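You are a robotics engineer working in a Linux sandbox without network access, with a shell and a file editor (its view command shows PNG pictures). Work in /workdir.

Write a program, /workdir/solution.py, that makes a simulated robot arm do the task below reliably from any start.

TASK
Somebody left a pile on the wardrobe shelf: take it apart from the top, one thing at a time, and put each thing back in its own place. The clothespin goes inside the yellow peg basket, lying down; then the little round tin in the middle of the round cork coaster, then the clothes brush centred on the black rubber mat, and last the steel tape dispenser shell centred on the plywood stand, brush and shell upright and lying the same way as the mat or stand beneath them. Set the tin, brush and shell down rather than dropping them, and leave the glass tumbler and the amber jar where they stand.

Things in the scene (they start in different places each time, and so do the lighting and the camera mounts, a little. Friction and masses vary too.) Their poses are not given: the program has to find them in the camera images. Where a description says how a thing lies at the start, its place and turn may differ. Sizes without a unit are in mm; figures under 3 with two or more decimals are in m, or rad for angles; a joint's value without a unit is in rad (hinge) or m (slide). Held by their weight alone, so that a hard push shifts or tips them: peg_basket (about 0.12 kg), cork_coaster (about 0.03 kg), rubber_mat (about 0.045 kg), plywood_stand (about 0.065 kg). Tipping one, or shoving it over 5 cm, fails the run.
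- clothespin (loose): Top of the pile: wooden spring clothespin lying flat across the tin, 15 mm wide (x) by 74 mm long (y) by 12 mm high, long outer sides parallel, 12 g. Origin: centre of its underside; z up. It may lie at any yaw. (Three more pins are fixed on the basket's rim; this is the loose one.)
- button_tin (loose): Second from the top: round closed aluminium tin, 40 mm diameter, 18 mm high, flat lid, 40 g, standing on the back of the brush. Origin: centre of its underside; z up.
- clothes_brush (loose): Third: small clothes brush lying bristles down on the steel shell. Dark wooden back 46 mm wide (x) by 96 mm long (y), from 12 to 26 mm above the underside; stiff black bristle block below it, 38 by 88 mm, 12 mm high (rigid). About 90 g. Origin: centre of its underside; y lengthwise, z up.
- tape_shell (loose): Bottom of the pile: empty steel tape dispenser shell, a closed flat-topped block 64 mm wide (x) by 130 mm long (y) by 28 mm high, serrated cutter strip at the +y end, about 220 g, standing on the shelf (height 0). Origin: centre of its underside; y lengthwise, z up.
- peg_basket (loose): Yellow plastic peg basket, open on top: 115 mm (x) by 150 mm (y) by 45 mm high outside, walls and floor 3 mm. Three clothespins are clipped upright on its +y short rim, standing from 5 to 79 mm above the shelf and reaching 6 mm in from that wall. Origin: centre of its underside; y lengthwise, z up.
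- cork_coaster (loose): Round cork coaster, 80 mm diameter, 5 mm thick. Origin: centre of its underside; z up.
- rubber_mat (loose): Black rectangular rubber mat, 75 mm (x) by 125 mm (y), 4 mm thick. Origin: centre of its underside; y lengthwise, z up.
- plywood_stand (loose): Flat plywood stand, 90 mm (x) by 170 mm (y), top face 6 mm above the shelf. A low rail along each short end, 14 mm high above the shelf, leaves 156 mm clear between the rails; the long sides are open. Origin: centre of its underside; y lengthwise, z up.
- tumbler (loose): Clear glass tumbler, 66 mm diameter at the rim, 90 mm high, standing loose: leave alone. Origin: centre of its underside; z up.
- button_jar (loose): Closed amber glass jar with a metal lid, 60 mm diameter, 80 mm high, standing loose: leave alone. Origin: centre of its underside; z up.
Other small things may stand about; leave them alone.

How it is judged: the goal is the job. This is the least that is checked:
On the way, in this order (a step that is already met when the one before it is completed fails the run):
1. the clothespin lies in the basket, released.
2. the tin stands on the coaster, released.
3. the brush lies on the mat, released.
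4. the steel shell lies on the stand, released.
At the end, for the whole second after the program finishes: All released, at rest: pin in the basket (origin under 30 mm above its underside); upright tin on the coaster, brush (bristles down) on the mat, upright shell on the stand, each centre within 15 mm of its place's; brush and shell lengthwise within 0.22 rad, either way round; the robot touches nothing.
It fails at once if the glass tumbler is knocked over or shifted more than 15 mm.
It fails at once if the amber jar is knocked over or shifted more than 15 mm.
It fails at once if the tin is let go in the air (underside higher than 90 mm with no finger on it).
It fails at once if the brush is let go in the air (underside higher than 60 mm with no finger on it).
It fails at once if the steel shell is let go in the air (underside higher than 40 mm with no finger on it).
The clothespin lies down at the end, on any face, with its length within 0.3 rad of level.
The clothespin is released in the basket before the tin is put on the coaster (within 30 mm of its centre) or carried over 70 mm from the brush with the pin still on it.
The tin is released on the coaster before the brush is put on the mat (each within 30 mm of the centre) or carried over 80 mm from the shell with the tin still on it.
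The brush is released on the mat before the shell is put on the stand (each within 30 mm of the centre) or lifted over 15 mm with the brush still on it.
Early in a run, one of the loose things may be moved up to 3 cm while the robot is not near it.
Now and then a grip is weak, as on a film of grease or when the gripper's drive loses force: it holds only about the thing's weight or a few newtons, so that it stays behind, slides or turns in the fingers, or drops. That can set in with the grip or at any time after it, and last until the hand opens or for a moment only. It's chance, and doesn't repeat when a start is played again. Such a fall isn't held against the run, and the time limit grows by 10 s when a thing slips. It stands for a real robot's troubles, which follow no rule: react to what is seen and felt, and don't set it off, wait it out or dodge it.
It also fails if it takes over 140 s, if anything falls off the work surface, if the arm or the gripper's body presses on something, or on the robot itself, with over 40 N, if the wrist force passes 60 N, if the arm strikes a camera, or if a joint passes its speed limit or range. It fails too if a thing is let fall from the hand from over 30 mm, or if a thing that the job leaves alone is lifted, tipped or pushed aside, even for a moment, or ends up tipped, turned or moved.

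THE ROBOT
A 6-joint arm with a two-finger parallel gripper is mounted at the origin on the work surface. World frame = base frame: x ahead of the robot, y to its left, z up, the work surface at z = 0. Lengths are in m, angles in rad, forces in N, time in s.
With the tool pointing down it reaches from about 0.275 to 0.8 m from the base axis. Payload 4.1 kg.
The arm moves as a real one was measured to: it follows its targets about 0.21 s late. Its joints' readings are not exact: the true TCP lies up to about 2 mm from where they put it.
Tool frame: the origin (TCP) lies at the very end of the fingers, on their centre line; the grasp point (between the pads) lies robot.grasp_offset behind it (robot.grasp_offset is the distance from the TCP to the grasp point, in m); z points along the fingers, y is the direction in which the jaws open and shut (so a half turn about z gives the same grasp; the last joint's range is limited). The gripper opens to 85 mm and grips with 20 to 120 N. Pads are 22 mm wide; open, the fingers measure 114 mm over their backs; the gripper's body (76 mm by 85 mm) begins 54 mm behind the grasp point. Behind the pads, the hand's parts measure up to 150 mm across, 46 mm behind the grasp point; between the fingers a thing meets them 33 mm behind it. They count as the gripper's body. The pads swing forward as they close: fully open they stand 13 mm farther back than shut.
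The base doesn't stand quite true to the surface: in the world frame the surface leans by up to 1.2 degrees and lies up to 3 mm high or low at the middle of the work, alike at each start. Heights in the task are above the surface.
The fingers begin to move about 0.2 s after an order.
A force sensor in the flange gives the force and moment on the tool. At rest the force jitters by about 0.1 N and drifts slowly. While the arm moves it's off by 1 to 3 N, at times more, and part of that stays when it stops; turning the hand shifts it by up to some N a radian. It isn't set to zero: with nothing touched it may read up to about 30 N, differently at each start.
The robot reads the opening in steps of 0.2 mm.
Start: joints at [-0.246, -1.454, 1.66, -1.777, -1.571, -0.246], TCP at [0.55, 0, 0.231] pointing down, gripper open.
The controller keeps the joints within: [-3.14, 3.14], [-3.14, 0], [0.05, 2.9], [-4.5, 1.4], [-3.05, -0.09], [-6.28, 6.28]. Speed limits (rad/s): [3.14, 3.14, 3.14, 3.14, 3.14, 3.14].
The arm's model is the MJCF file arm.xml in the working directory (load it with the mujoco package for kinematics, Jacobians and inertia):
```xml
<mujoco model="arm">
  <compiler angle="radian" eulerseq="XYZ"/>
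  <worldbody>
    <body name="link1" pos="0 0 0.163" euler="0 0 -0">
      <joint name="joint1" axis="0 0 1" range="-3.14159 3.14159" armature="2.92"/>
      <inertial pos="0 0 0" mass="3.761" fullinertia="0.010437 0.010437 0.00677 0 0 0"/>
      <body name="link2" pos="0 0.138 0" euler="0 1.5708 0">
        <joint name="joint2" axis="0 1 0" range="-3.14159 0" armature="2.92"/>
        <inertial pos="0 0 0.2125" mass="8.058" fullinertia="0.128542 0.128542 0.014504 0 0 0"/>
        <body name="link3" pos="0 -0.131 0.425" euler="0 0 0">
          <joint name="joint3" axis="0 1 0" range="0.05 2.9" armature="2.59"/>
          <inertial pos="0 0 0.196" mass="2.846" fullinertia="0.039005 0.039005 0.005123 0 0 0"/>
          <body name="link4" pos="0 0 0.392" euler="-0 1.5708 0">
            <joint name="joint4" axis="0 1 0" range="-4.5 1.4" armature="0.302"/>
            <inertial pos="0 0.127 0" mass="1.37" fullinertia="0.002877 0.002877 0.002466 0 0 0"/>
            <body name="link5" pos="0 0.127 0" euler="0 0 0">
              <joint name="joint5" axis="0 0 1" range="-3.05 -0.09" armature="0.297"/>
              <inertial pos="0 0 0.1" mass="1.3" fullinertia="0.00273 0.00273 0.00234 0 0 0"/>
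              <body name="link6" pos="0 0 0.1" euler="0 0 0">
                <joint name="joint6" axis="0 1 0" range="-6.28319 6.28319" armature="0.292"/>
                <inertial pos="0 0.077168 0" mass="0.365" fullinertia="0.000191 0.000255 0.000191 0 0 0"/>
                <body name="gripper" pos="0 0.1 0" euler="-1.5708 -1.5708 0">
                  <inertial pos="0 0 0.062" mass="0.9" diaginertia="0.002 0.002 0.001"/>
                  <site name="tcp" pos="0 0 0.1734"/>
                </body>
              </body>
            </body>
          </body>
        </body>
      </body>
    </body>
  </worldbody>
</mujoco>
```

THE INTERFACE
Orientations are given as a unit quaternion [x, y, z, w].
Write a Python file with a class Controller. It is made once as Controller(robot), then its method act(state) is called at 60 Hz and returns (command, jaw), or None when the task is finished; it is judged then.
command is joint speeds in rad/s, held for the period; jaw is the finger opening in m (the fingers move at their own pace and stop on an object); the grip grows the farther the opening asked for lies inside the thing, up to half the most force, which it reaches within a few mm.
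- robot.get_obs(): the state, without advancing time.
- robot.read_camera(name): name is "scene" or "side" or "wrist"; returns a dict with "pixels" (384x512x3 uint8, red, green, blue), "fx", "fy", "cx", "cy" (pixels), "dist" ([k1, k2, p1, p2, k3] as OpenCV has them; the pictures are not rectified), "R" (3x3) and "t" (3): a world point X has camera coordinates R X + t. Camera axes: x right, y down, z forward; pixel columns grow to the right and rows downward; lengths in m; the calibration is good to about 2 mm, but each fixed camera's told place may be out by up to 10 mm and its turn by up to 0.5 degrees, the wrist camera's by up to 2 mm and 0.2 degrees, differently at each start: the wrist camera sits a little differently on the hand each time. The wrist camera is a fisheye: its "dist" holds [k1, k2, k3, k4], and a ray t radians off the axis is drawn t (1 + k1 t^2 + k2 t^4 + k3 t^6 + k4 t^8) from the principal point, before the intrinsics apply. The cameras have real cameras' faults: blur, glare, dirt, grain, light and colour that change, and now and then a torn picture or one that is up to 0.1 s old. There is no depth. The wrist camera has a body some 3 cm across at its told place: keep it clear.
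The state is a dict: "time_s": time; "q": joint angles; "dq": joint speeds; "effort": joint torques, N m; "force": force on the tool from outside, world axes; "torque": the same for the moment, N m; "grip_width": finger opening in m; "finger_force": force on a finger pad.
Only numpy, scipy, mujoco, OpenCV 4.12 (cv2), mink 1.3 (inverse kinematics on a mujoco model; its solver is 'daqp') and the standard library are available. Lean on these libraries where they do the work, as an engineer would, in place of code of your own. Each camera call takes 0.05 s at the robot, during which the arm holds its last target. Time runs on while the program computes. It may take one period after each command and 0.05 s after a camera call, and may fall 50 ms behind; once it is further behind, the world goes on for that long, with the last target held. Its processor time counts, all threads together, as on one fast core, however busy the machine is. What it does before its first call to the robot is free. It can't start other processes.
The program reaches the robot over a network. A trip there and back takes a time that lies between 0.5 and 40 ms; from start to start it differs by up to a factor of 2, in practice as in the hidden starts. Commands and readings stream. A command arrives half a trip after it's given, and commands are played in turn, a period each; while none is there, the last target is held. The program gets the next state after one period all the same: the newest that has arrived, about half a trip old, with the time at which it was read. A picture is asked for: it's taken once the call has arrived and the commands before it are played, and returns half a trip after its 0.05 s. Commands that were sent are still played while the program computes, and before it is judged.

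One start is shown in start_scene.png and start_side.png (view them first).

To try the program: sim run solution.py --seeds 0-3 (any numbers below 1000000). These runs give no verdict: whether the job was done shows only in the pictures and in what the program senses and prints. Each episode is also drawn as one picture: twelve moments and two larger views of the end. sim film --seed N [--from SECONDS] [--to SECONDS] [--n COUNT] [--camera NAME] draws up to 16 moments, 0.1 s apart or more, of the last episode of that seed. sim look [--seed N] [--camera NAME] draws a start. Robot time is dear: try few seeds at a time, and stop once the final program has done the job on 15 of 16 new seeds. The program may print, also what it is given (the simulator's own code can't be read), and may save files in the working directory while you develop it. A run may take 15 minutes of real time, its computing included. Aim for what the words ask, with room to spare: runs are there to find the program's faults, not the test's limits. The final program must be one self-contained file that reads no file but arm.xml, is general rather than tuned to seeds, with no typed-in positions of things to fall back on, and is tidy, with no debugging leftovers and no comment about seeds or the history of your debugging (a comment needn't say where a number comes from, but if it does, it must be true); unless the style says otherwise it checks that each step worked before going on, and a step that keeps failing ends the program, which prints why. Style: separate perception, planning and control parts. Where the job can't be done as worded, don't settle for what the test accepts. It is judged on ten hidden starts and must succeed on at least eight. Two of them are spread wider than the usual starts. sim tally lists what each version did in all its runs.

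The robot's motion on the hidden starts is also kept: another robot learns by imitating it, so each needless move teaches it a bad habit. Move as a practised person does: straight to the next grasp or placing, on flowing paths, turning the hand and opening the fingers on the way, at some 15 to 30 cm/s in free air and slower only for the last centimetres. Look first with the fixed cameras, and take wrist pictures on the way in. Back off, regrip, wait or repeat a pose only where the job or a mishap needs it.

View /workdir/start_scene.png

View /workdir/start_side.png

```bash
cd /workdir; ls -la; sim --help; sim run --help; sim look --help; sim film --help; nproc; python -V
```

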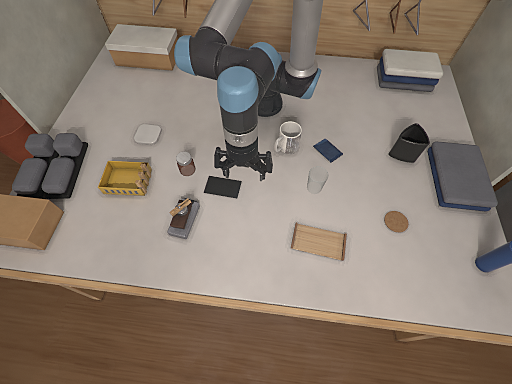

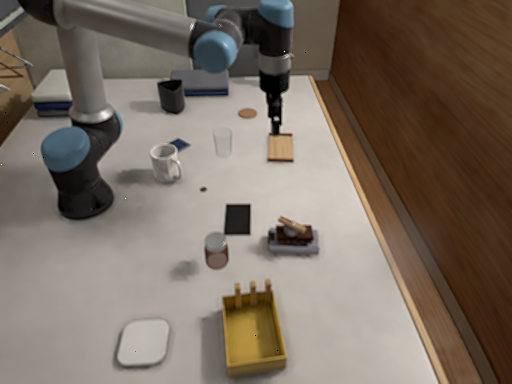

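```text
total 464
drwxr-xr-x  3 agent agent   4096 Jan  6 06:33 .
drwxr-xr-x 23 root  root    4096 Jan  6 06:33 ..
-rw-r--r--  1 agent agent   1908 Jan  1  1970 arm.xml
drwxr-xr-x  2 agent agent   4096 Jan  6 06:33 pics
-rw-r--r--  1 agent agent 244434 Jan  1  1970 start_scene.png
-rw-r--r--  1 agent agent 210321 Jan  1  1970 start_side.png
usage: sim [-h] {run,look,film,tally} ...

positional arguments:
  {run,look,film,tally}

options:
  -h, --help            show this help message and exit
usage: sim run [-h] [--seeds SEEDS] [--film] program

positional arguments:
  program

options:
  -h, --help     show this help message and exit
  --seeds SEEDS
  --film
usage: sim look [-h] [--seed SEED] [--camera CAMERA]

options:
  -h, --help       show this help message and exit
  --seed SEED
  --camera CAMERA
usage: sim film [-h] [--seed SEED] [--from START] [--to STOP] [--n N]
                [--camera CAMERA]

options:
  -h, --help       show this help message and exit
  --seed SEED
  --from START
  --to STOP
  --n N
  --camera CAMERA
4
Python 3.13.15
```

```bash
cd /workdir; ls pics; for s in 0 1 2; do sim look --seed $s; done; sim look --seed 0 --camera wrist; ls -la pics; sim tally
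```

```text
picture: /workdir/pics/look_1.png
picture: /workdir/pics/look_2.png
picture: /workdir/pics/look_3.png
picture: /workdir/pics/look_4.png
total 1096
drwxr-xr-x 2 agent agent   4096 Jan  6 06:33 .
drwxr-xr-x 3 agent agent   4096 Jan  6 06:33 ..
-rw-r--r-- 1 agent agent 435280 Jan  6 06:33 look_1.png
-rw-r--r-- 1 agent agent 271145 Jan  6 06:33 look_2.png
-rw-r--r-- 1 agent agent 251659 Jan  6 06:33 look_3.png
-rw-r--r-- 1 agent agent 144061 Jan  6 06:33 look_4.png
no runs yet
```

View /workdir/pics/look_1.png

View /workdir/pics/look_2.png

View /workdir/pics/look_3.png

View /workdir/pics/look_4.png

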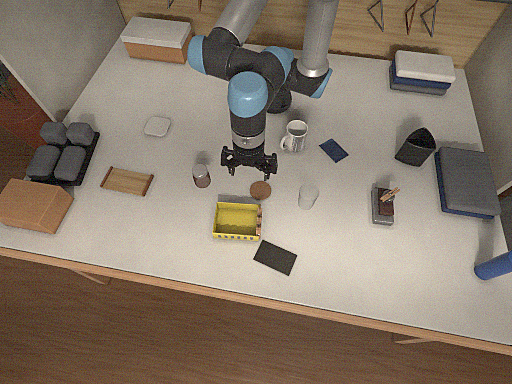

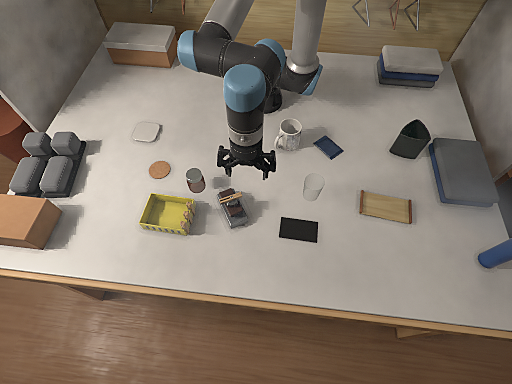

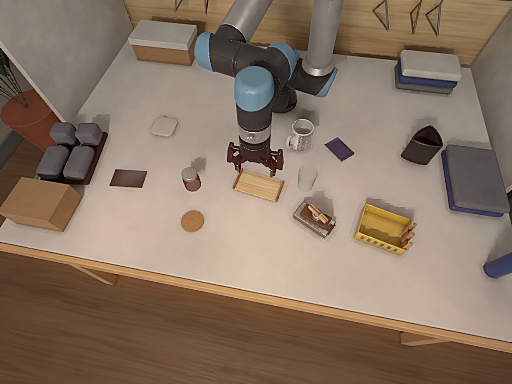

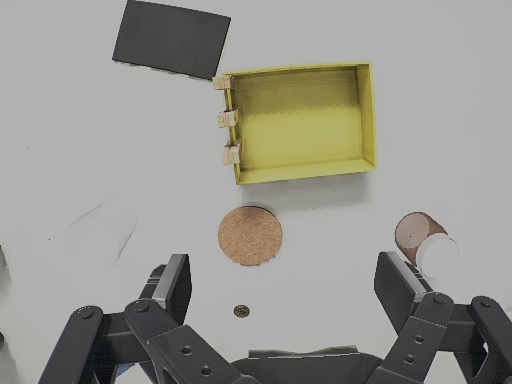

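```bash
cd /workdir; mkdir -p dev data; cat > dev/grab.py <<'E'
import pickle, time, os, numpy as np
class Controller:
    def __init__(s, robot):
        s.r=robot
    def act(s, st):
        d={'st':st}
        for n in ('scene','side','wrist'):
            d[n]=[s.r.read_camera(n) for _ in range(2)]
        k=len([f for f in os.listdir('data') if f.startswith('g')])
        name='data/g%d.pkl'%time.time_ns()
        pickle.dump(d,open(name,'wb'))
        print(name, s.r.grasp_offset, [a for a in dir(s.r) if a[0]!='_'])
        if k==0:
            print(st)
            for n in ('scene','side','wrist'): print({a:b for a,b in d[n][0].items() if a!='pixels'})
        return None
E
time sim run dev/grab.py --seeds 0-3; ls data
```

```text
seed 0: ran (1.62 s)
  peaks (forces smoothed over 0.04 s; joint_speed as a share of its limit): {'wrist_N': 0.01, 'joint_speed': 0.0}
  printed:
    data/g1799217252529580637.pkl 0.0187 ['Unreachable', 'get_obs', 'grasp_offset', 'read_camera']
seed 1: ran (1.62 s)
  peaks (forces smoothed over 0.04 s; joint_speed as a share of its limit): {'wrist_N': 0.01, 'joint_speed': 0.0}
  printed:
    data/g1799217252693954070.pkl 0.0187 ['Unreachable', 'get_obs', 'grasp_offset', 'read_camera']
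seed 2: ran (1.62 s)
  peaks (forces smoothed over 0.04 s; joint_speed as a share of its limit): {'wrist_N': 0.01, 'joint_speed': 0.0}
  printed:
    data/g1799217252262140781.pkl 0.0187 ['Unreachable', 'get_obs', 'grasp_offset', 'read_camera']
    {'time_s': 0.0, 'q': array([-0.246096, -1.4535  ,  1.660008, -1.777296, -1.5708  , -0.246096]), 'dq': array([-0.0006001 , -0.0005212 , -0.00013035,  0.00072566, -0.00030911,
           -0.00034221]), 'effort': array([-1.98740629e-01, -2.81836913e+01, -2.26657492e+01, -2.51814019e+00,
           -1.09167647e-02, -3.77104814e-03]), 'force': array([ -0.31293865,  -2.86299701, -11.43611539]), 'torque': array([ 1.97633757e-01, -1.82753098e-02, -1.98358769e-06]), 'finger_force': 0.0, 'grip_width': 0.08541}
    {'fx': 294.14399999999995, 'fy': 294.14399999999995, 'cx': 255.5, 'cy': 191.5, 'dist': array([0., 0., 0., 0., 0.]), 'R': array([[-1.88520729e-01,  9.82069193e-01,  1.85355151e-04],
           [ 8.52921621e-01,  1.63822755e-01, -4.95668048e-01],
           [-4.86810686e-01, -9.32856084e-02, -8.68512033e-01]]), 't': array([ 0.09522625, -0.40403402,  1.29451303])}
    {'fx': 379.44000000000005, 'fy': 379.44000000000005, 'cx': 260.86, 'cy': 169.57999999999998, 'dist': array([ 0.16, -0.22,  0.  ,  0.  ,  0.  ]), 'R': array([[ 0.99725842, -0.07161154,  0.0186397 ],
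           [-0.03255298, -0.65077844, -0.75856953],
           [ 0.06645265,  0.75588307, -0.65132544]]), 't': array([-0.52237296,  0.06619092,  1.16033449])}
    {'fx': 335.44000000000005, 'fy': 335.20000000000005, 'cx': 255.5, 'cy': 191.5, 'dist': array([-0.012,  0.   ,  0.   ,  0.   ]), 'R': array([[-3.67382060e-04, -9.99999524e-01, -9.04247352e-04],
           [-9.53267917e-01,  7.70167048e-05,  3.02126252e-01],
           [-3.02126038e-01,  9.72985755e-04, -9.53267492e-01]]), 't': array([0.0121786 , 0.48506713, 0.54652753])}
seed 3: ran (1.62 s)
  peaks (forces smoothed over 0.04 s; joint_speed as a share of its limit): {'wrist_N': 0.01, 'joint_speed': 0.0}
  printed:
    data/g1799217253628153868.pkl 0.0187 ['Unreachable', 'get_obs', 'grasp_offset', 'read_camera']
4 run
g1799217252262140781.pkl
g1799217252529580637.pkl
g1799217252693954070.pkl
g1799217253628153868.pkl

real	0m6.316s
user	0m0.040s
sys	0m0.000s
```

```bash
cd /workdir; mv data/g1799217252529580637.pkl data/s0.pkl; mv data/g1799217252693954070.pkl data/s1.pkl; mv data/g1799217252262140781.pkl data/s2.pkl; mv data/g1799217253628153868.pkl data/s3.pkl
sed -i 's/if k==0/if False/' dev/grab.py
sim run dev/grab.py --seeds 4-23 > o.txt
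python - <<'E'
import re,os
for m in re.finditer(r'seed (\d+):.*?(data/g\d+.pkl)',open('o.txt').read(),re.S): os.rename(m[2],'data/s%s.pkl'%m[1])
import pickle,cv2,numpy as np
D=[pickle.load(open('data/s%d.pkl'%i,'rb')) for i in range(24)]
for k in range(2):
  im=[D[i]['scene'][0]['pixels'][40:320,:,::-1] for i in range(12*k,12*k+12)]
  cv2.imwrite('pics/m%d.png'%k,np.vstack([np.hstack(im[3*j:3*j+3]) for j in range(4)]))
im=[D[i]['side'][0]['pixels'][:,:,::-1] for i in range(9)]
cv2.imwrite('pics/m2.png',np.vstack([np.hstack(im[3*j:3*j+3]) for j in range(3)]))
im=[D[i]['wrist'][0]['pixels'][:,:,::-1] for i in range(9)]
cv2.imwrite('pics/m3.png',np.vstack([np.hstack(im[3*j:3*j+3]) for j in range(3)]))
for n in ('scene','side','wrist'):
  for d in D[:5]:
    c=d[n][0]; print(n,(-c['R'].T@c['t']).round(4),c['fx'],c['dist'])
E
```

View /workdir/pics/m0.png

View /workdir/pics/m1.png

View /workdir/pics/m2.png

View /workdir/pics/m3.png

```text
scene [0.9746 0.0839 0.942 ] 294.14399999999995 [0. 0. 0. 0. 0.]
scene [0.9794 0.064  0.8997] 294.14399999999995 [0. 0. 0. 0. 0.]
scene [0.9927 0.0934 0.924 ] 294.14399999999995 [0. 0. 0. 0. 0.]
scene [0.9933 0.0789 0.9255] 294.14399999999995 [0. 0. 0. 0. 0.]
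scene [0.9904 0.1027 0.9287] 294.14399999999995 [0. 0. 0. 0. 0.]
side [ 0.4491 -0.8914  0.7782] 379.44000000000005 [ 0.16 -0.22  0.    0.    0.  ]
side [ 0.4487 -0.8776  0.7932] 379.44000000000005 [ 0.16 -0.22  0.    0.    0.  ]
side [ 0.446  -0.8714  0.8157] 379.44000000000005 [ 0.16 -0.22  0.    0.    0.  ]
side [ 0.4286 -0.8637  0.7809] 379.44000000000005 [ 0.16 -0.22  0.    0.    0.  ]
side [ 0.4641 -0.9063  0.8077] 379.44000000000005 [ 0.16 -0.22  0.    0.    0.  ]
wrist [0.6275 0.0116 0.3745] 335.44000000000005 [-0.012  0.     0.     0.   ]
wrist [0.6275 0.0116 0.3744] 335.44000000000005 [-0.012  0.     0.     0.   ]
wrist [0.6275 0.0116 0.3744] 335.44000000000005 [-0.012  0.     0.     0.   ]
wrist [0.6275 0.0116 0.3744] 335.44000000000005 [-0.012  0.     0.     0.   ]
wrist [0.6275 0.0116 0.3744] 335.44000000000005 [-0.012  0.     0.     0.   ]
```

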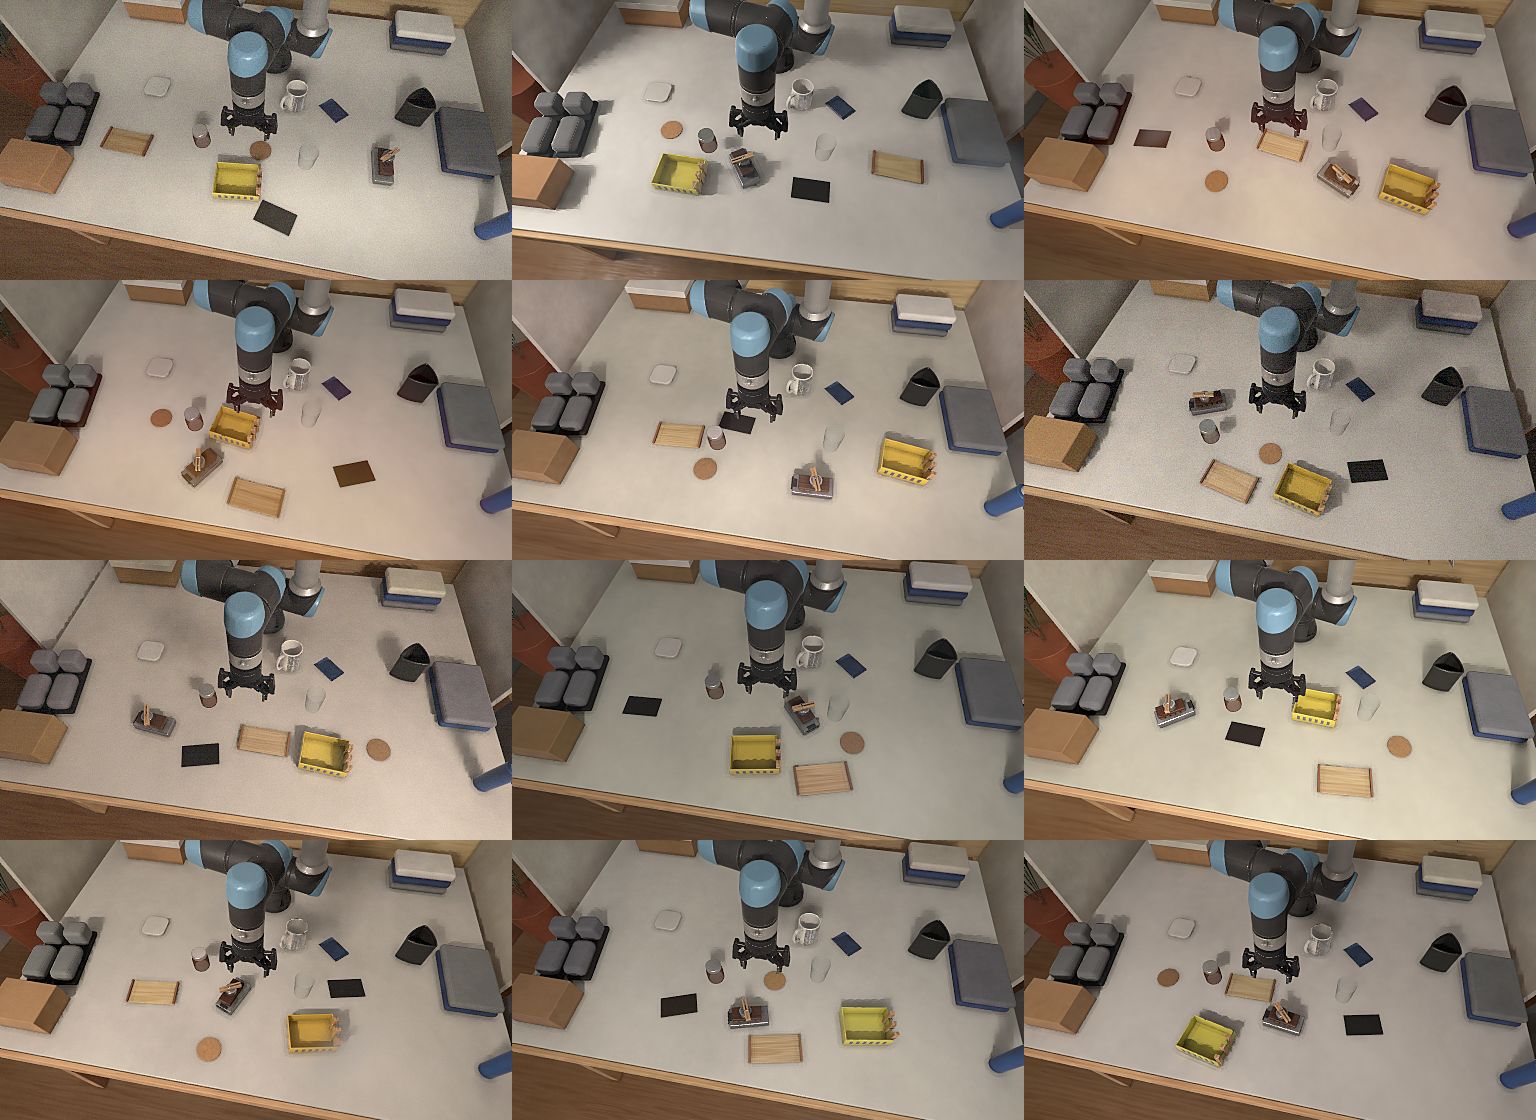

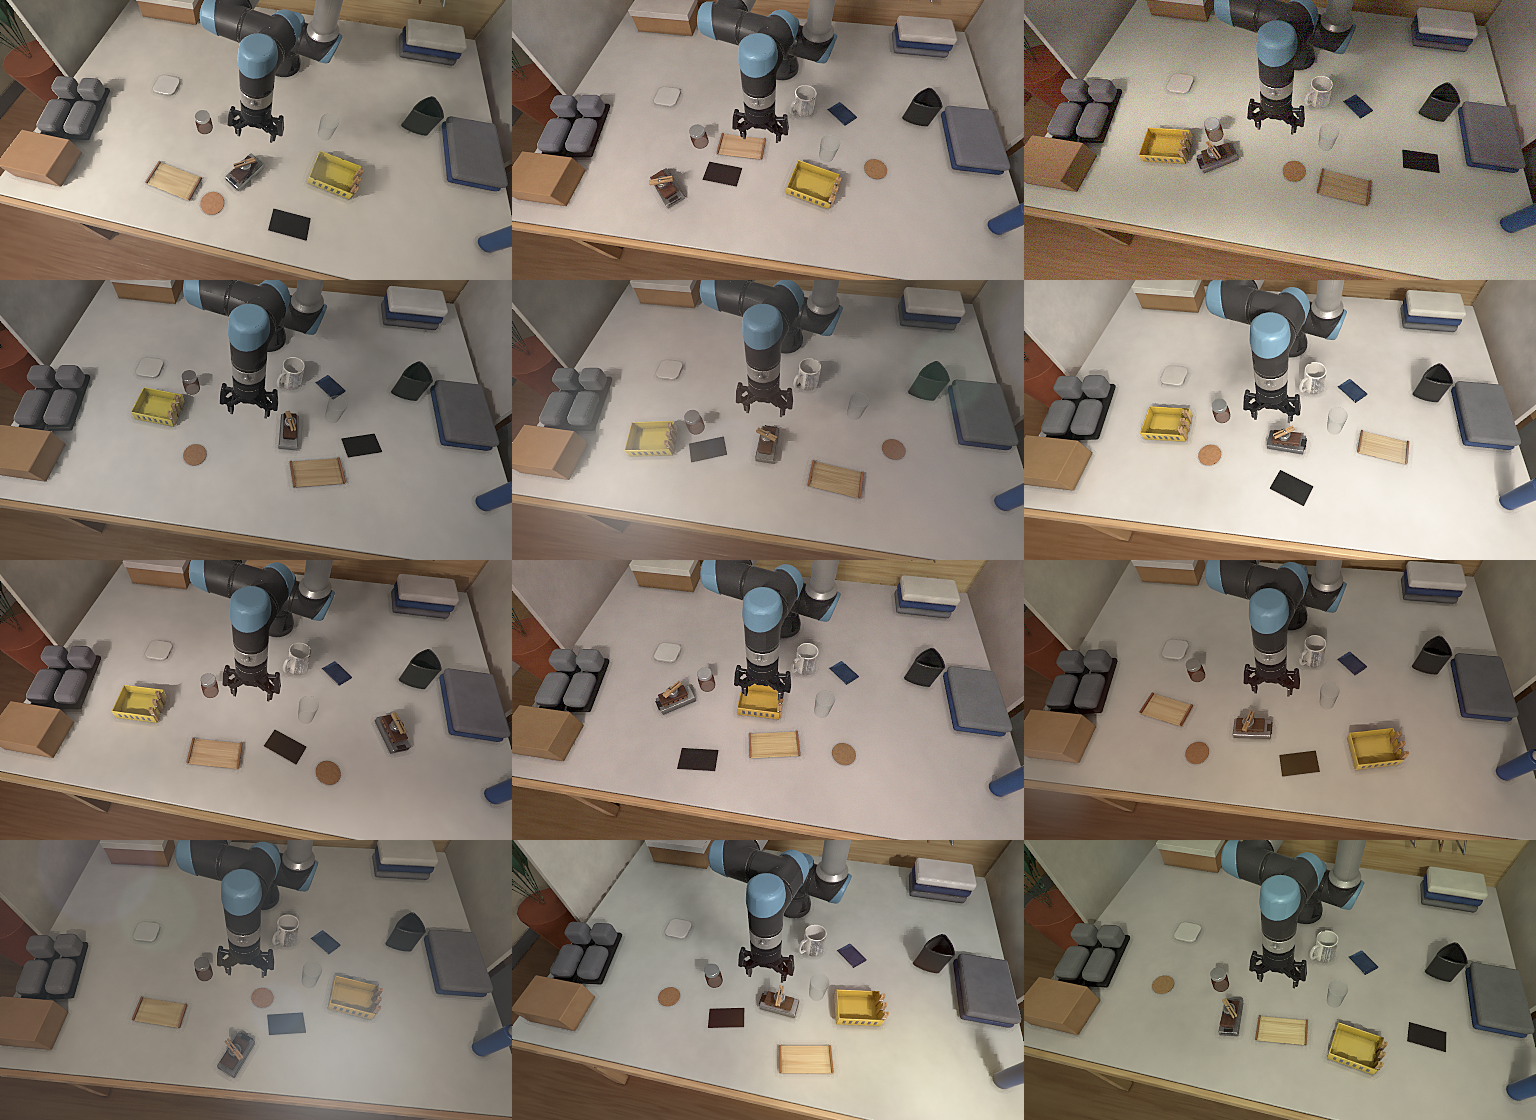

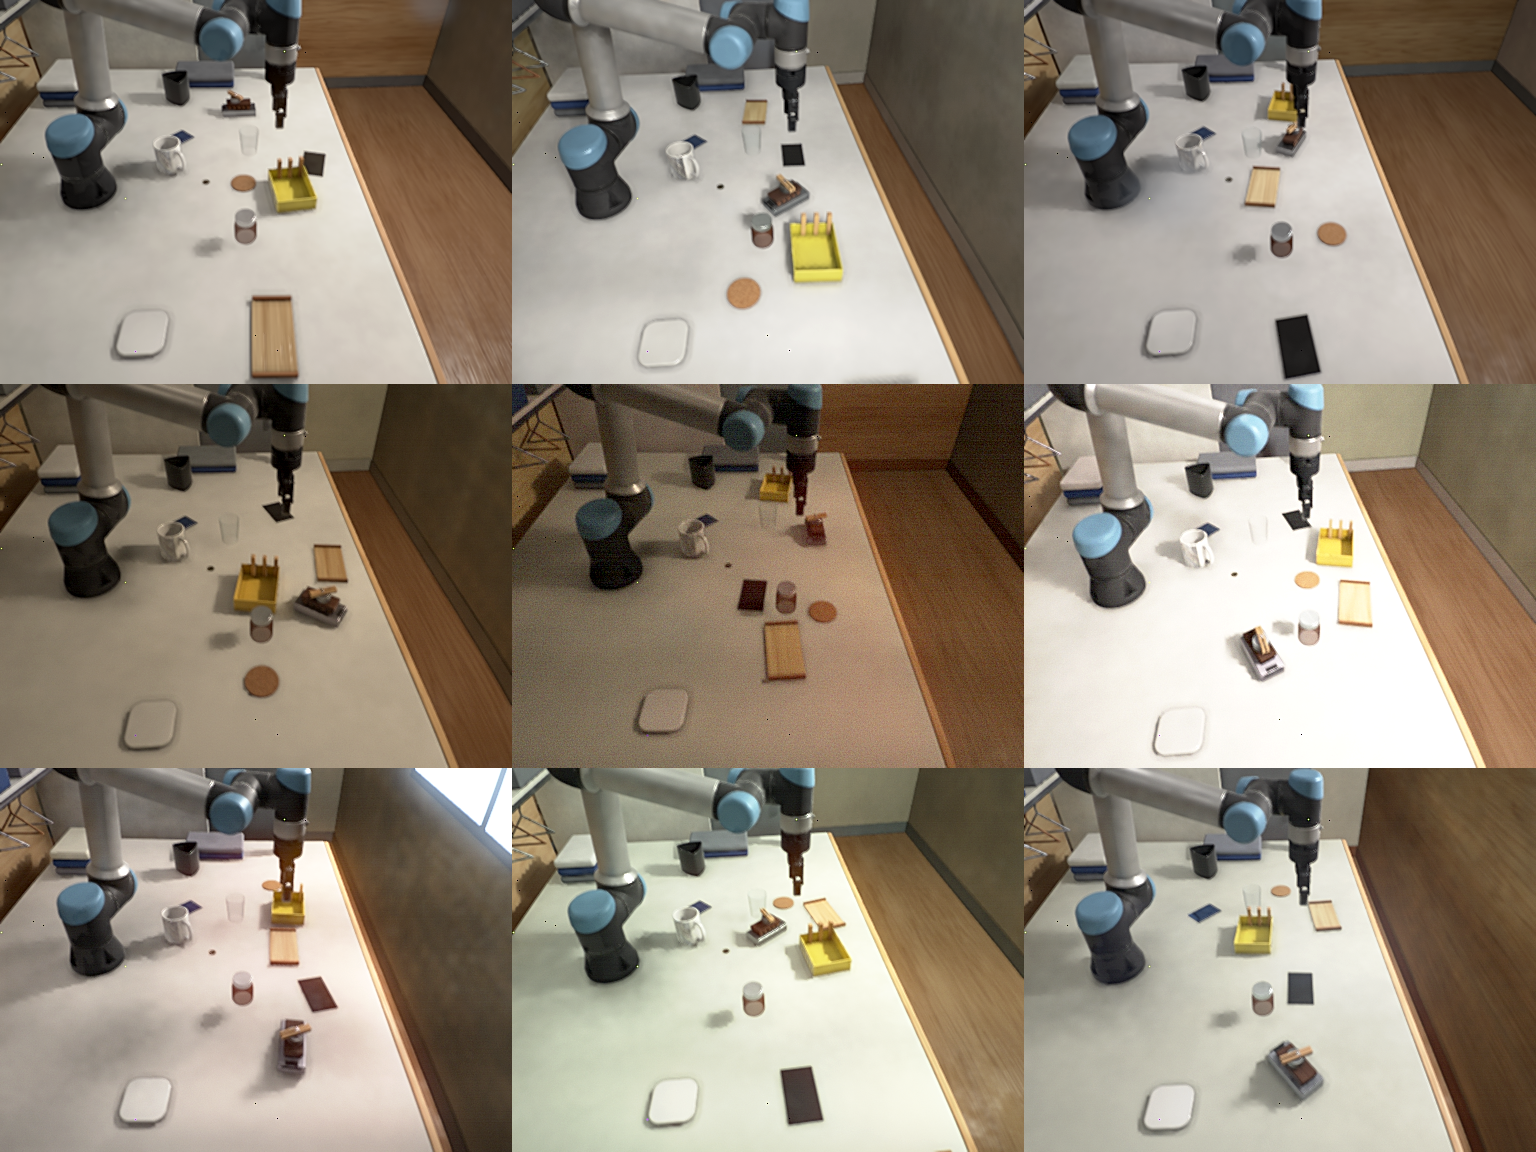

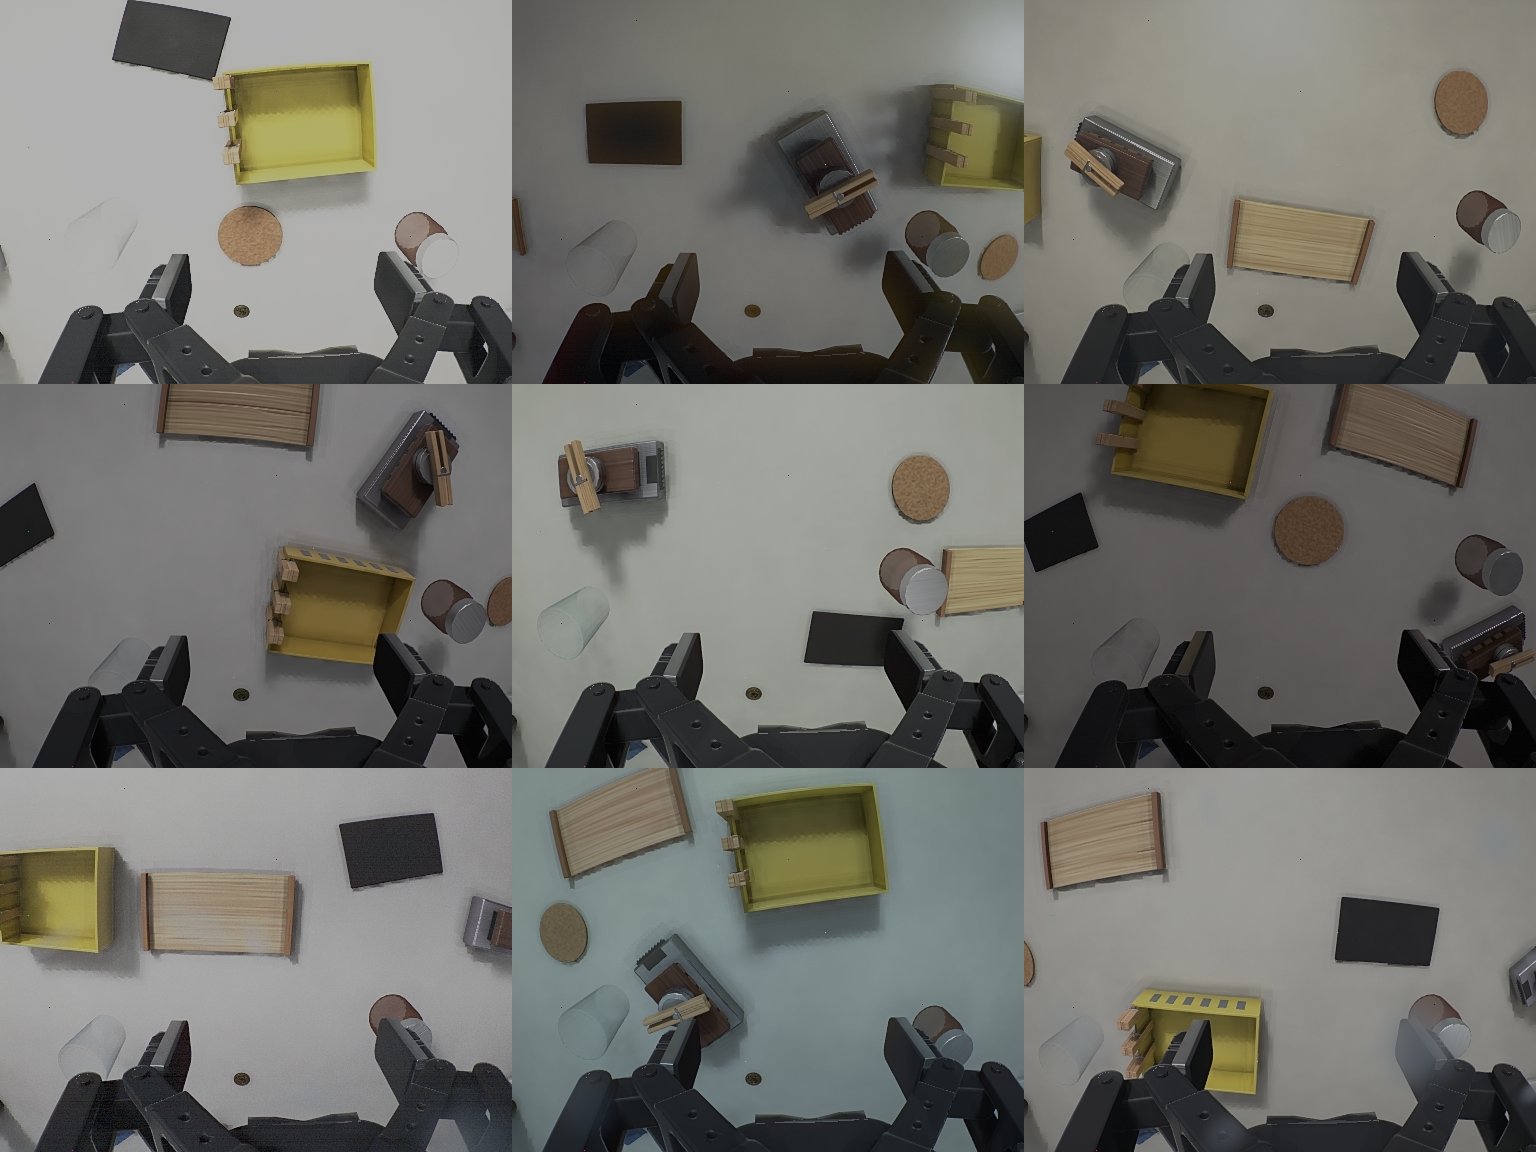

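```bash
cd /workdir; cat > dev/probe.py <<'E'
import pickle, time, os, numpy as np, mujoco, mink
from scipy.spatial.transform import Rotation as Ro
DT=1/60
class Controller:
    def __init__(s, robot):
        s.r=robot; s.m=mujoco.MjModel.from_xml_path('arm.xml'); s.c=mink.Configuration(s.m); s.c2=mink.Configuration(s.m)
        s.task=mink.FrameTask('tcp','site',1.,1.); s.g=None; s.log=[]; s.pics=[]; s.jaw=.085
    def fk(s,q):
        s.c2.update(q); T=s.c2.get_transform_frame_to_world('tcp','site'); return T.translation(),T.rotation().as_matrix()
    def step(s,p):
        s.p=np.array(p)
        s.task.set_target(mink.SE3.from_rotation_and_translation(mink.SO3.from_matrix(s.R),s.p))
        v=mink.solve_ik(s.c,[s.task],DT,'daqp',1e-8); s.c.integrate_inplace(v,DT); return v
    def go(s,p,v=.25,pic=()):
        a=s.p.copy(); p=np.array(p); n=int(max(.5,1.6*np.linalg.norm(p-a)/v)/DT)
        for i in range(1,n+1):
            u=i/n; yield s.step(a+(p-a)*(1-np.cos(np.pi*u))/2)
            if any(int(f*n)==i for f in pic):
                s.pics.append((s.st['time_s'],s.r.read_camera('wrist'),s.r.get_obs()))
    def wait(s,t):
        for i in range(int(t/DT)): yield s.step(s.p)
    def run(s):
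        s.c.update(s.st['q']); s.p,s.R=s.fk(s.st['q']); print(s.R.round(3))
        yield from s.wait(.2)
        s.jaw=0
        yield from s.wait(1.5)
        for xy in ((.62,.48),(.28,.40),(.25,-.3),(.68,-.42)):
            yield from s.go([*xy,.2],pic=(.3,.5,.7))
            yield from s.go([*xy,.025]); yield from s.wait(.4)
            f0=s.st['force'].copy()
            while s.st['force'][2]-f0[2]<3 and s.p[2]>-.02: yield s.step(s.p-[0,0,.01*DT])
            print('touch',s.fk(s.st['q'])[0].round(4).tolist(),s.st['force']-f0)
            yield from s.go([*xy,.2])
    def act(s, st):
        s.st=st
        if s.g is None: s.g=s.run()
        v=next(s.g,None)
        s.log.append(dict(st,qt=s.c.q.copy(),p=s.p.copy(),tcp=s.fk(st['q'])[0],jaw=s.jaw))
        if v is None:
            name='data/p%d.pkl'%time.time_ns(); pickle.dump((s.log,s.pics),open(name,'wb')); print(name); return None
        return v,s.jaw
E
sim run dev/probe.py --seeds 11,9; ls pics
```

```text
seed 11: ran (38.64 s, 0.07 s of it while the program computed)
  peaks (forces smoothed over 0.04 s; joint_speed as a share of its limit): {'wrist_N': 58.48, 'joint_speed': 0.31}
  printed:
    [[ 1.  0.  0.]
     [ 0. -1. -0.]
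     [ 0.  0. -1.]]
    touch [0.62, 0.48, 0.0044] [-3.16188734 -1.52750962  5.89758162]
    touch [0.28, 0.4, 0.001] [-3.62329121 -2.27522219 11.20466719]
    touch [0.25, -0.3, -0.0051] [-3.0732012   5.86212748 17.72038912]
    touch [0.68, -0.42, -0.0025] [-1.34907094  0.91604588  7.11555153]
    data/p1799217453997498837.pkl
seed 9: ran (38.56 s)
  peaks (forces smoothed over 0.04 s; joint_speed as a share of its limit): {'wrist_N': 58.23, 'joint_speed': 0.31}
  printed:
    [[ 1.  0. -0.]
     [ 0. -1. -0.]
     [-0.  0. -1.]]
    touch [0.62, 0.48, 0.0044] [-3.49845718 -1.13795257  6.16045675]
    touch [0.28, 0.4, 0.001] [-3.09257326 -1.48138564 10.79322013]
    touch [0.25, -0.3, -0.0051] [-2.99384785  5.59197715 17.43096982]
    touch [0.68, -0.42, -0.0025] [-1.92996126  1.41533952  6.32338598]
    data/p1799217453439852332.pkl
seed 9 drawn, picture: /workdir/pics/film_26_9.png
seed 11 drawn, picture: /workdir/pics/film_26_11.png
2 run
film_26_11.png
film_26_9.png
look_1.png
look_2.png
look_3.png
look_4.png
m0.png
m1.png
m2.png
m3.png
```

```bash
cd /workdir; python -c "import matplotlib" ; cat > dev/plot.py <<'E'
import numpy as np, cv2
def plot(t, series, name, W=1500,H=220):
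    rows=[]
    cols=[(255,0,0),(0,140,0),(0,0,255),(0,0,0),(200,0,200),(0,160,200)]
    for title,Y in series:
        Y=np.asarray(Y,float).reshape(len(t),-1); im=np.full((H,W,3),255,np.uint8)
        lo,hi=np.nanmin(Y),np.nanmax(Y)+1e-9
        X=((t-t[0])/(t[-1]-t[0])*(W-70)+60)
        for s in np.arange(np.ceil(t[0]),t[-1],1 if t[-1]-t[0]>4 else .1):
            x=int((s-t[0])/(t[-1]-t[0])*(W-70)+60); cv2.line(im,(x,0),(x,H),(230,230,230)); cv2.putText(im,'%g'%round(s,1),(x,H-3),0,.3,(0,0,0))
        for v in np.linspace(lo,hi,5):
            y=int(H-15-(v-lo)/(hi-lo)*(H-30)); cv2.line(im,(60,y),(W,y),(230,230,230)); cv2.putText(im,'%.4g'%v,(0,y),0,.35,(0,0,0))
        for k in range(Y.shape[1]):
            cv2.polylines(im,[np.c_[X,H-15-(Y[:,k]-lo)/(hi-lo)*(H-30)].astype(np.int32)],False,cols[k],1,cv2.LINE_AA)
        cv2.putText(im,title,(70,12),0,.45,(0,0,0)); rows.append(im)
    cv2.imwrite(name,np.vstack(rows))
E
cat > dev/a.py <<'E'
import pickle,numpy as np,sys
sys.path.insert(0,'dev'); from plot import plot
L,P=pickle.load(open('data/p1799217453997498837.pkl','rb'))
g=lambda k:np.array([l[k] for l in L])
t=g('time_s')
v=np.linalg.norm(np.gradient(g('tcp'),axis=0),axis=1)/np.maximum(np.gradient(t),1e-3)
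plot(t,[('z',np.c_[g('p')[:,2],g('tcp')[:,2]]),('F',np.clip(g('force')-g('force')[0],-8,12)),('tq',np.clip(g('torque')-g('torque')[0],-1,1)),('w',np.c_[g('jaw'),g('grip_width'),g('finger_force')/1000]),('v',v)],'pics/p.png')
for i in range(10,75,3): print(round(t[i],3),L[i]['grip_width'],L[i]['finger_force'])
F=g('force')[:,2]; i=np.argmax(F)
for j in range(i-32,i+15): print(round(t[j],3),(L[j]['p'][2]*1e3).round(2),(L[j]['tcp'][2]*1e3).round(2),L[j]['force'].round(1),(L[j]['tcp'][:2]-L[j]['p'][:2]).round(5))
print([ (round(a[0],3),round(a[2]['time_s'],3)) for a in P])
import mujoco
m=mujoco.MjModel.from_xml_path('arm.xml');d=mujoco.MjData(m)
for t0,c,st in P:
    d.qpos[:]=st['q'];mujoco.mj_kinematics(m,d);R=d.site_xmat[0].reshape(3,3);p=d.site_xpos[0]
    print((R.T@(-c['R'].T@c['t']-p)).round(4))
i=np.searchsorted(t,P[0][0])
for j in range(i-3,i+45): print(round(t[j],3),(L[j]['p'][1]*1e3).round(1),(L[j]['tcp'][1]*1e3).round(1),L[j]['dq'][0].round(3))
E
python dev/a.py
```

View /workdir/pics/p.png

```text
0.167 0.08541 0.0
0.217 0.085176 0.0
0.267 0.084942 0.0
0.317 0.084942 0.0
0.367 0.084942 0.0
0.417 0.083538 0.0
0.467 0.07722 0.0
0.517 0.070434 0.0
0.567 0.063414 0.0
0.617 0.05616 0.0
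0.667 0.048672 0.0
0.717 0.04095 0.0
0.767 0.032994 0.0
0.817 0.025038 0.0
0.867 0.017082 0.0
0.917 0.00936 0.0
0.967 0.001638 0.0
1.017 0.0 0.0
1.067 0.0 0.0
1.117 0.0 0.0
1.167 0.0 0.0
1.217 0.0 0.0
26.733 -3.0 -0.82 [-6.1  4.  -4.2] [-0.e+00  1.e-05]
26.75 -3.17 -0.98 [-6.2  4.2 -4.2] [-0.  0.]
26.767 -3.33 -1.15 [-5.9  4.3 -4.3] [0. 0.]
26.783 -3.5 -1.32 [-6.2  4.1 -4.6] [-0.e+00  1.e-05]
26.8 -3.67 -1.48 [-6.3  3.8 -4.1] [-0.  0.]
26.817 -3.83 -1.65 [-6.2  3.8 -4. ] [0. 0.]
26.833 -4.0 -1.81 [-6.2  3.8 -4.2] [ 0. -0.]
26.85 -4.17 -1.98 [-6.4  3.9 -4.2] [-1.e-05 -0.e+00]
26.867 -4.33 -2.15 [-6.3  3.9 -4.3] [0. 0.]
26.883 -4.5 -2.31 [-6.5  3.7 -4.6] [0. 0.]
26.9 -4.67 -2.48 [-6.4  3.9 -4.2] [-0.e+00  1.e-05]
26.917 -4.83 -2.65 [-6.2  3.9 -4.4] [-0. -0.]
26.933 -5.0 -2.81 [-6.3  4.  -4.6] [0. 0.]
26.95 -5.17 -2.98 [-6.2  3.9 -4.4] [-0.e+00  1.e-05]
26.967 -5.33 -3.14 [-6.3  4.  -4.5] [-0. -0.]
26.983 -5.5 -3.32 [-6.1  4.  -4.5] [-0.e+00  1.e-05]
27.0 -5.67 -3.48 [-6.   4.  -4.3] [-0.  0.]
27.017 -5.83 -3.65 [-6.   4.  -4.2] [0. 0.]
27.033 -6.0 -3.82 [-6.2  3.9 -4.2] [-0.e+00  1.e-05]
27.05 -6.17 -3.98 [-6.4  3.6 -4.3] [0. 0.]
27.067 -6.33 -4.15 [-6.2  3.8 -4.4] [-0.  0.]
27.083 -6.5 -4.31 [-6.4  3.7 -4.1] [-0. -0.]
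27.1 -6.67 -4.48 [-6.2  3.9 -4.4] [-0. -0.]
27.117 -6.83 -4.65 [-6.5  4.  -4.1] [-0.  0.]
27.133 -7.0 -4.81 [-6.2  3.5 -4.1] [-1.e-05 -0.e+00]
27.15 -7.17 -4.98 [-6.4  3.9 -3.4] [-0. -0.]
27.167 -7.08 -5.12 [-9.4 10.  13.3] [ 0.e+00 -3.e-05]
27.183 -6.84 -5.18 [-11.6  15.1  24.8] [ 1.e-05 -1.e-04]
27.2 -6.43 -5.23 [-13.3  18.6  33.1] [ 2.0e-05 -1.4e-04]
27.217 -5.86 -5.27 [-14.8  21.8  40.8] [ 3.0e-05 -1.7e-04]
27.233 -5.13 -5.3 [-16.1  24.9  47.3] [ 3.0e-05 -2.1e-04]
27.25 -4.23 -5.33 [-17.2  27.1  52. ] [ 4.0e-05 -2.4e-04]
27.267 -3.18 -5.34 [-18.1  28.2  54.3] [ 4.0e-05 -2.5e-04]
27.283 -1.97 -5.33 [-18.   28.5  53.7] [ 5.0e-05 -2.6e-04]
27.3 -0.6 -5.29 [-17.5  26.6  49.1] [ 5.0e-05 -2.5e-04]
27.317 0.92 -5.25 [-15.8  23.6  40.7] [ 3.0e-05 -1.9e-04]
27.333 2.59 -5.17 [-13.7  18.8  27.8] [ 3.0e-05 -1.4e-04]
27.35 4.41 -5.06 [-9.9 11.2 10.2] [ 3.e-05 -8.e-05]
27.367 6.37 -4.89 [-6.2  4.1 -5.2] [ 2.e-05 -3.e-05]
27.383 8.48 -4.64 [-6.3  3.7 -5. ] [2.e-05 0.e+00]
27.4 10.72 -4.23 [-6.4  4.  -5.5] [1.e-05 3.e-05]
27.417 13.1 -3.68 [-6.2  3.9 -5.3] [-0.e+00  5.e-05]
27.433 15.62 -2.99 [-6.3  4.2 -5.6] [-2.e-05  8.e-05]
27.45 18.26 -2.16 [-6.1  4.4 -5.8] [-3.e-05  9.e-05]
27.467 21.02 -1.19 [-6.6  4.1 -5.9] [-4.e-05  1.e-04]
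27.483 23.9 -0.08 [-6.4  4.  -5.6] [-4.e-05  1.e-04]
27.5 26.9 1.17 [-6.2  3.4 -5.8] [-5.e-05  1.e-04]
[(2.617, 2.667), (3.3, 3.358), (3.975, 4.025), (10.658, 10.717), (11.167, 11.217), (11.65, 11.708), (19.125, 19.175), (20.075, 20.133), (21.033, 21.083), (29.333, 29.392), (29.958, 30.008), (30.575, 30.633)]
[ 0.0763 -0.0034 -0.1436]
[ 0.0758  0.0002 -0.1439]
[ 0.076  -0.0007 -0.1439]
[ 0.0942 -0.0154 -0.143 ]
[ 0.1035 -0.0176 -0.143 ]
[ 0.0883 -0.0141 -0.1431]
[ 0.0779 -0.0205 -0.1431]
[ 0.078  -0.0236 -0.1432]
[ 0.0781 -0.0223 -0.1431]
[ 0.0633 -0.0157 -0.1431]
[ 0.0661 -0.0148 -0.1431]
[ 0.0597 -0.0166 -0.1432]
2.567 89.9 53.7 0.279
2.583 93.1 56.2 0.285
2.6 96.3 58.8 0.29
2.617 99.6 61.5 0.295
2.683 102.9 72.4 0.299
2.7 106.3 75.1 0.283
2.717 109.6 77.6 0.264
2.733 113.1 79.9 0.255
2.75 116.5 82.2 0.252
2.767 120.0 84.5 0.255
2.783 123.5 86.9 0.26
2.8 127.1 89.3 0.268
2.817 130.7 91.8 0.276
2.833 134.3 94.4 0.286
2.85 138.0 97.0 0.296
2.867 141.7 99.8 0.305
2.883 145.4 102.6 0.312
2.9 149.1 105.6 0.32
2.917 152.9 108.6 0.329
2.933 156.7 111.7 0.336
2.95 160.5 114.8 0.342
2.967 164.3 118.0 0.347
2.983 168.2 121.3 0.353
3.0 172.0 124.7 0.357
3.017 175.9 128.1 0.361
3.033 179.9 131.5 0.366
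3.05 183.8 135.0 0.37
3.067 187.7 138.5 0.372
3.083 191.7 142.1 0.375
3.1 195.7 145.7 0.378
3.117 199.7 149.4 0.381
3.133 203.7 153.1 0.381
3.15 207.7 156.8 0.384
3.167 211.7 160.5 0.385
3.183 215.7 164.3 0.386
3.2 219.8 168.1 0.388
3.217 223.8 171.9 0.388
3.233 227.9 175.7 0.389
3.25 231.9 179.6 0.388
3.267 236.0 183.5 0.389
3.283 240.0 187.4 0.389
3.3 244.1 191.3 0.389
3.375 248.1 208.9 0.359
3.392 252.2 212.5 0.333
3.408 256.2 215.8 0.307
3.425 260.2 218.9 0.29
3.442 264.3 221.9 0.284
3.458 268.3 224.8 0.282
Traceback (most recent call last):
  File "<string>", line 1, in <module>
    import matplotlib
ModuleNotFoundError: No module named 'matplotlib'
```

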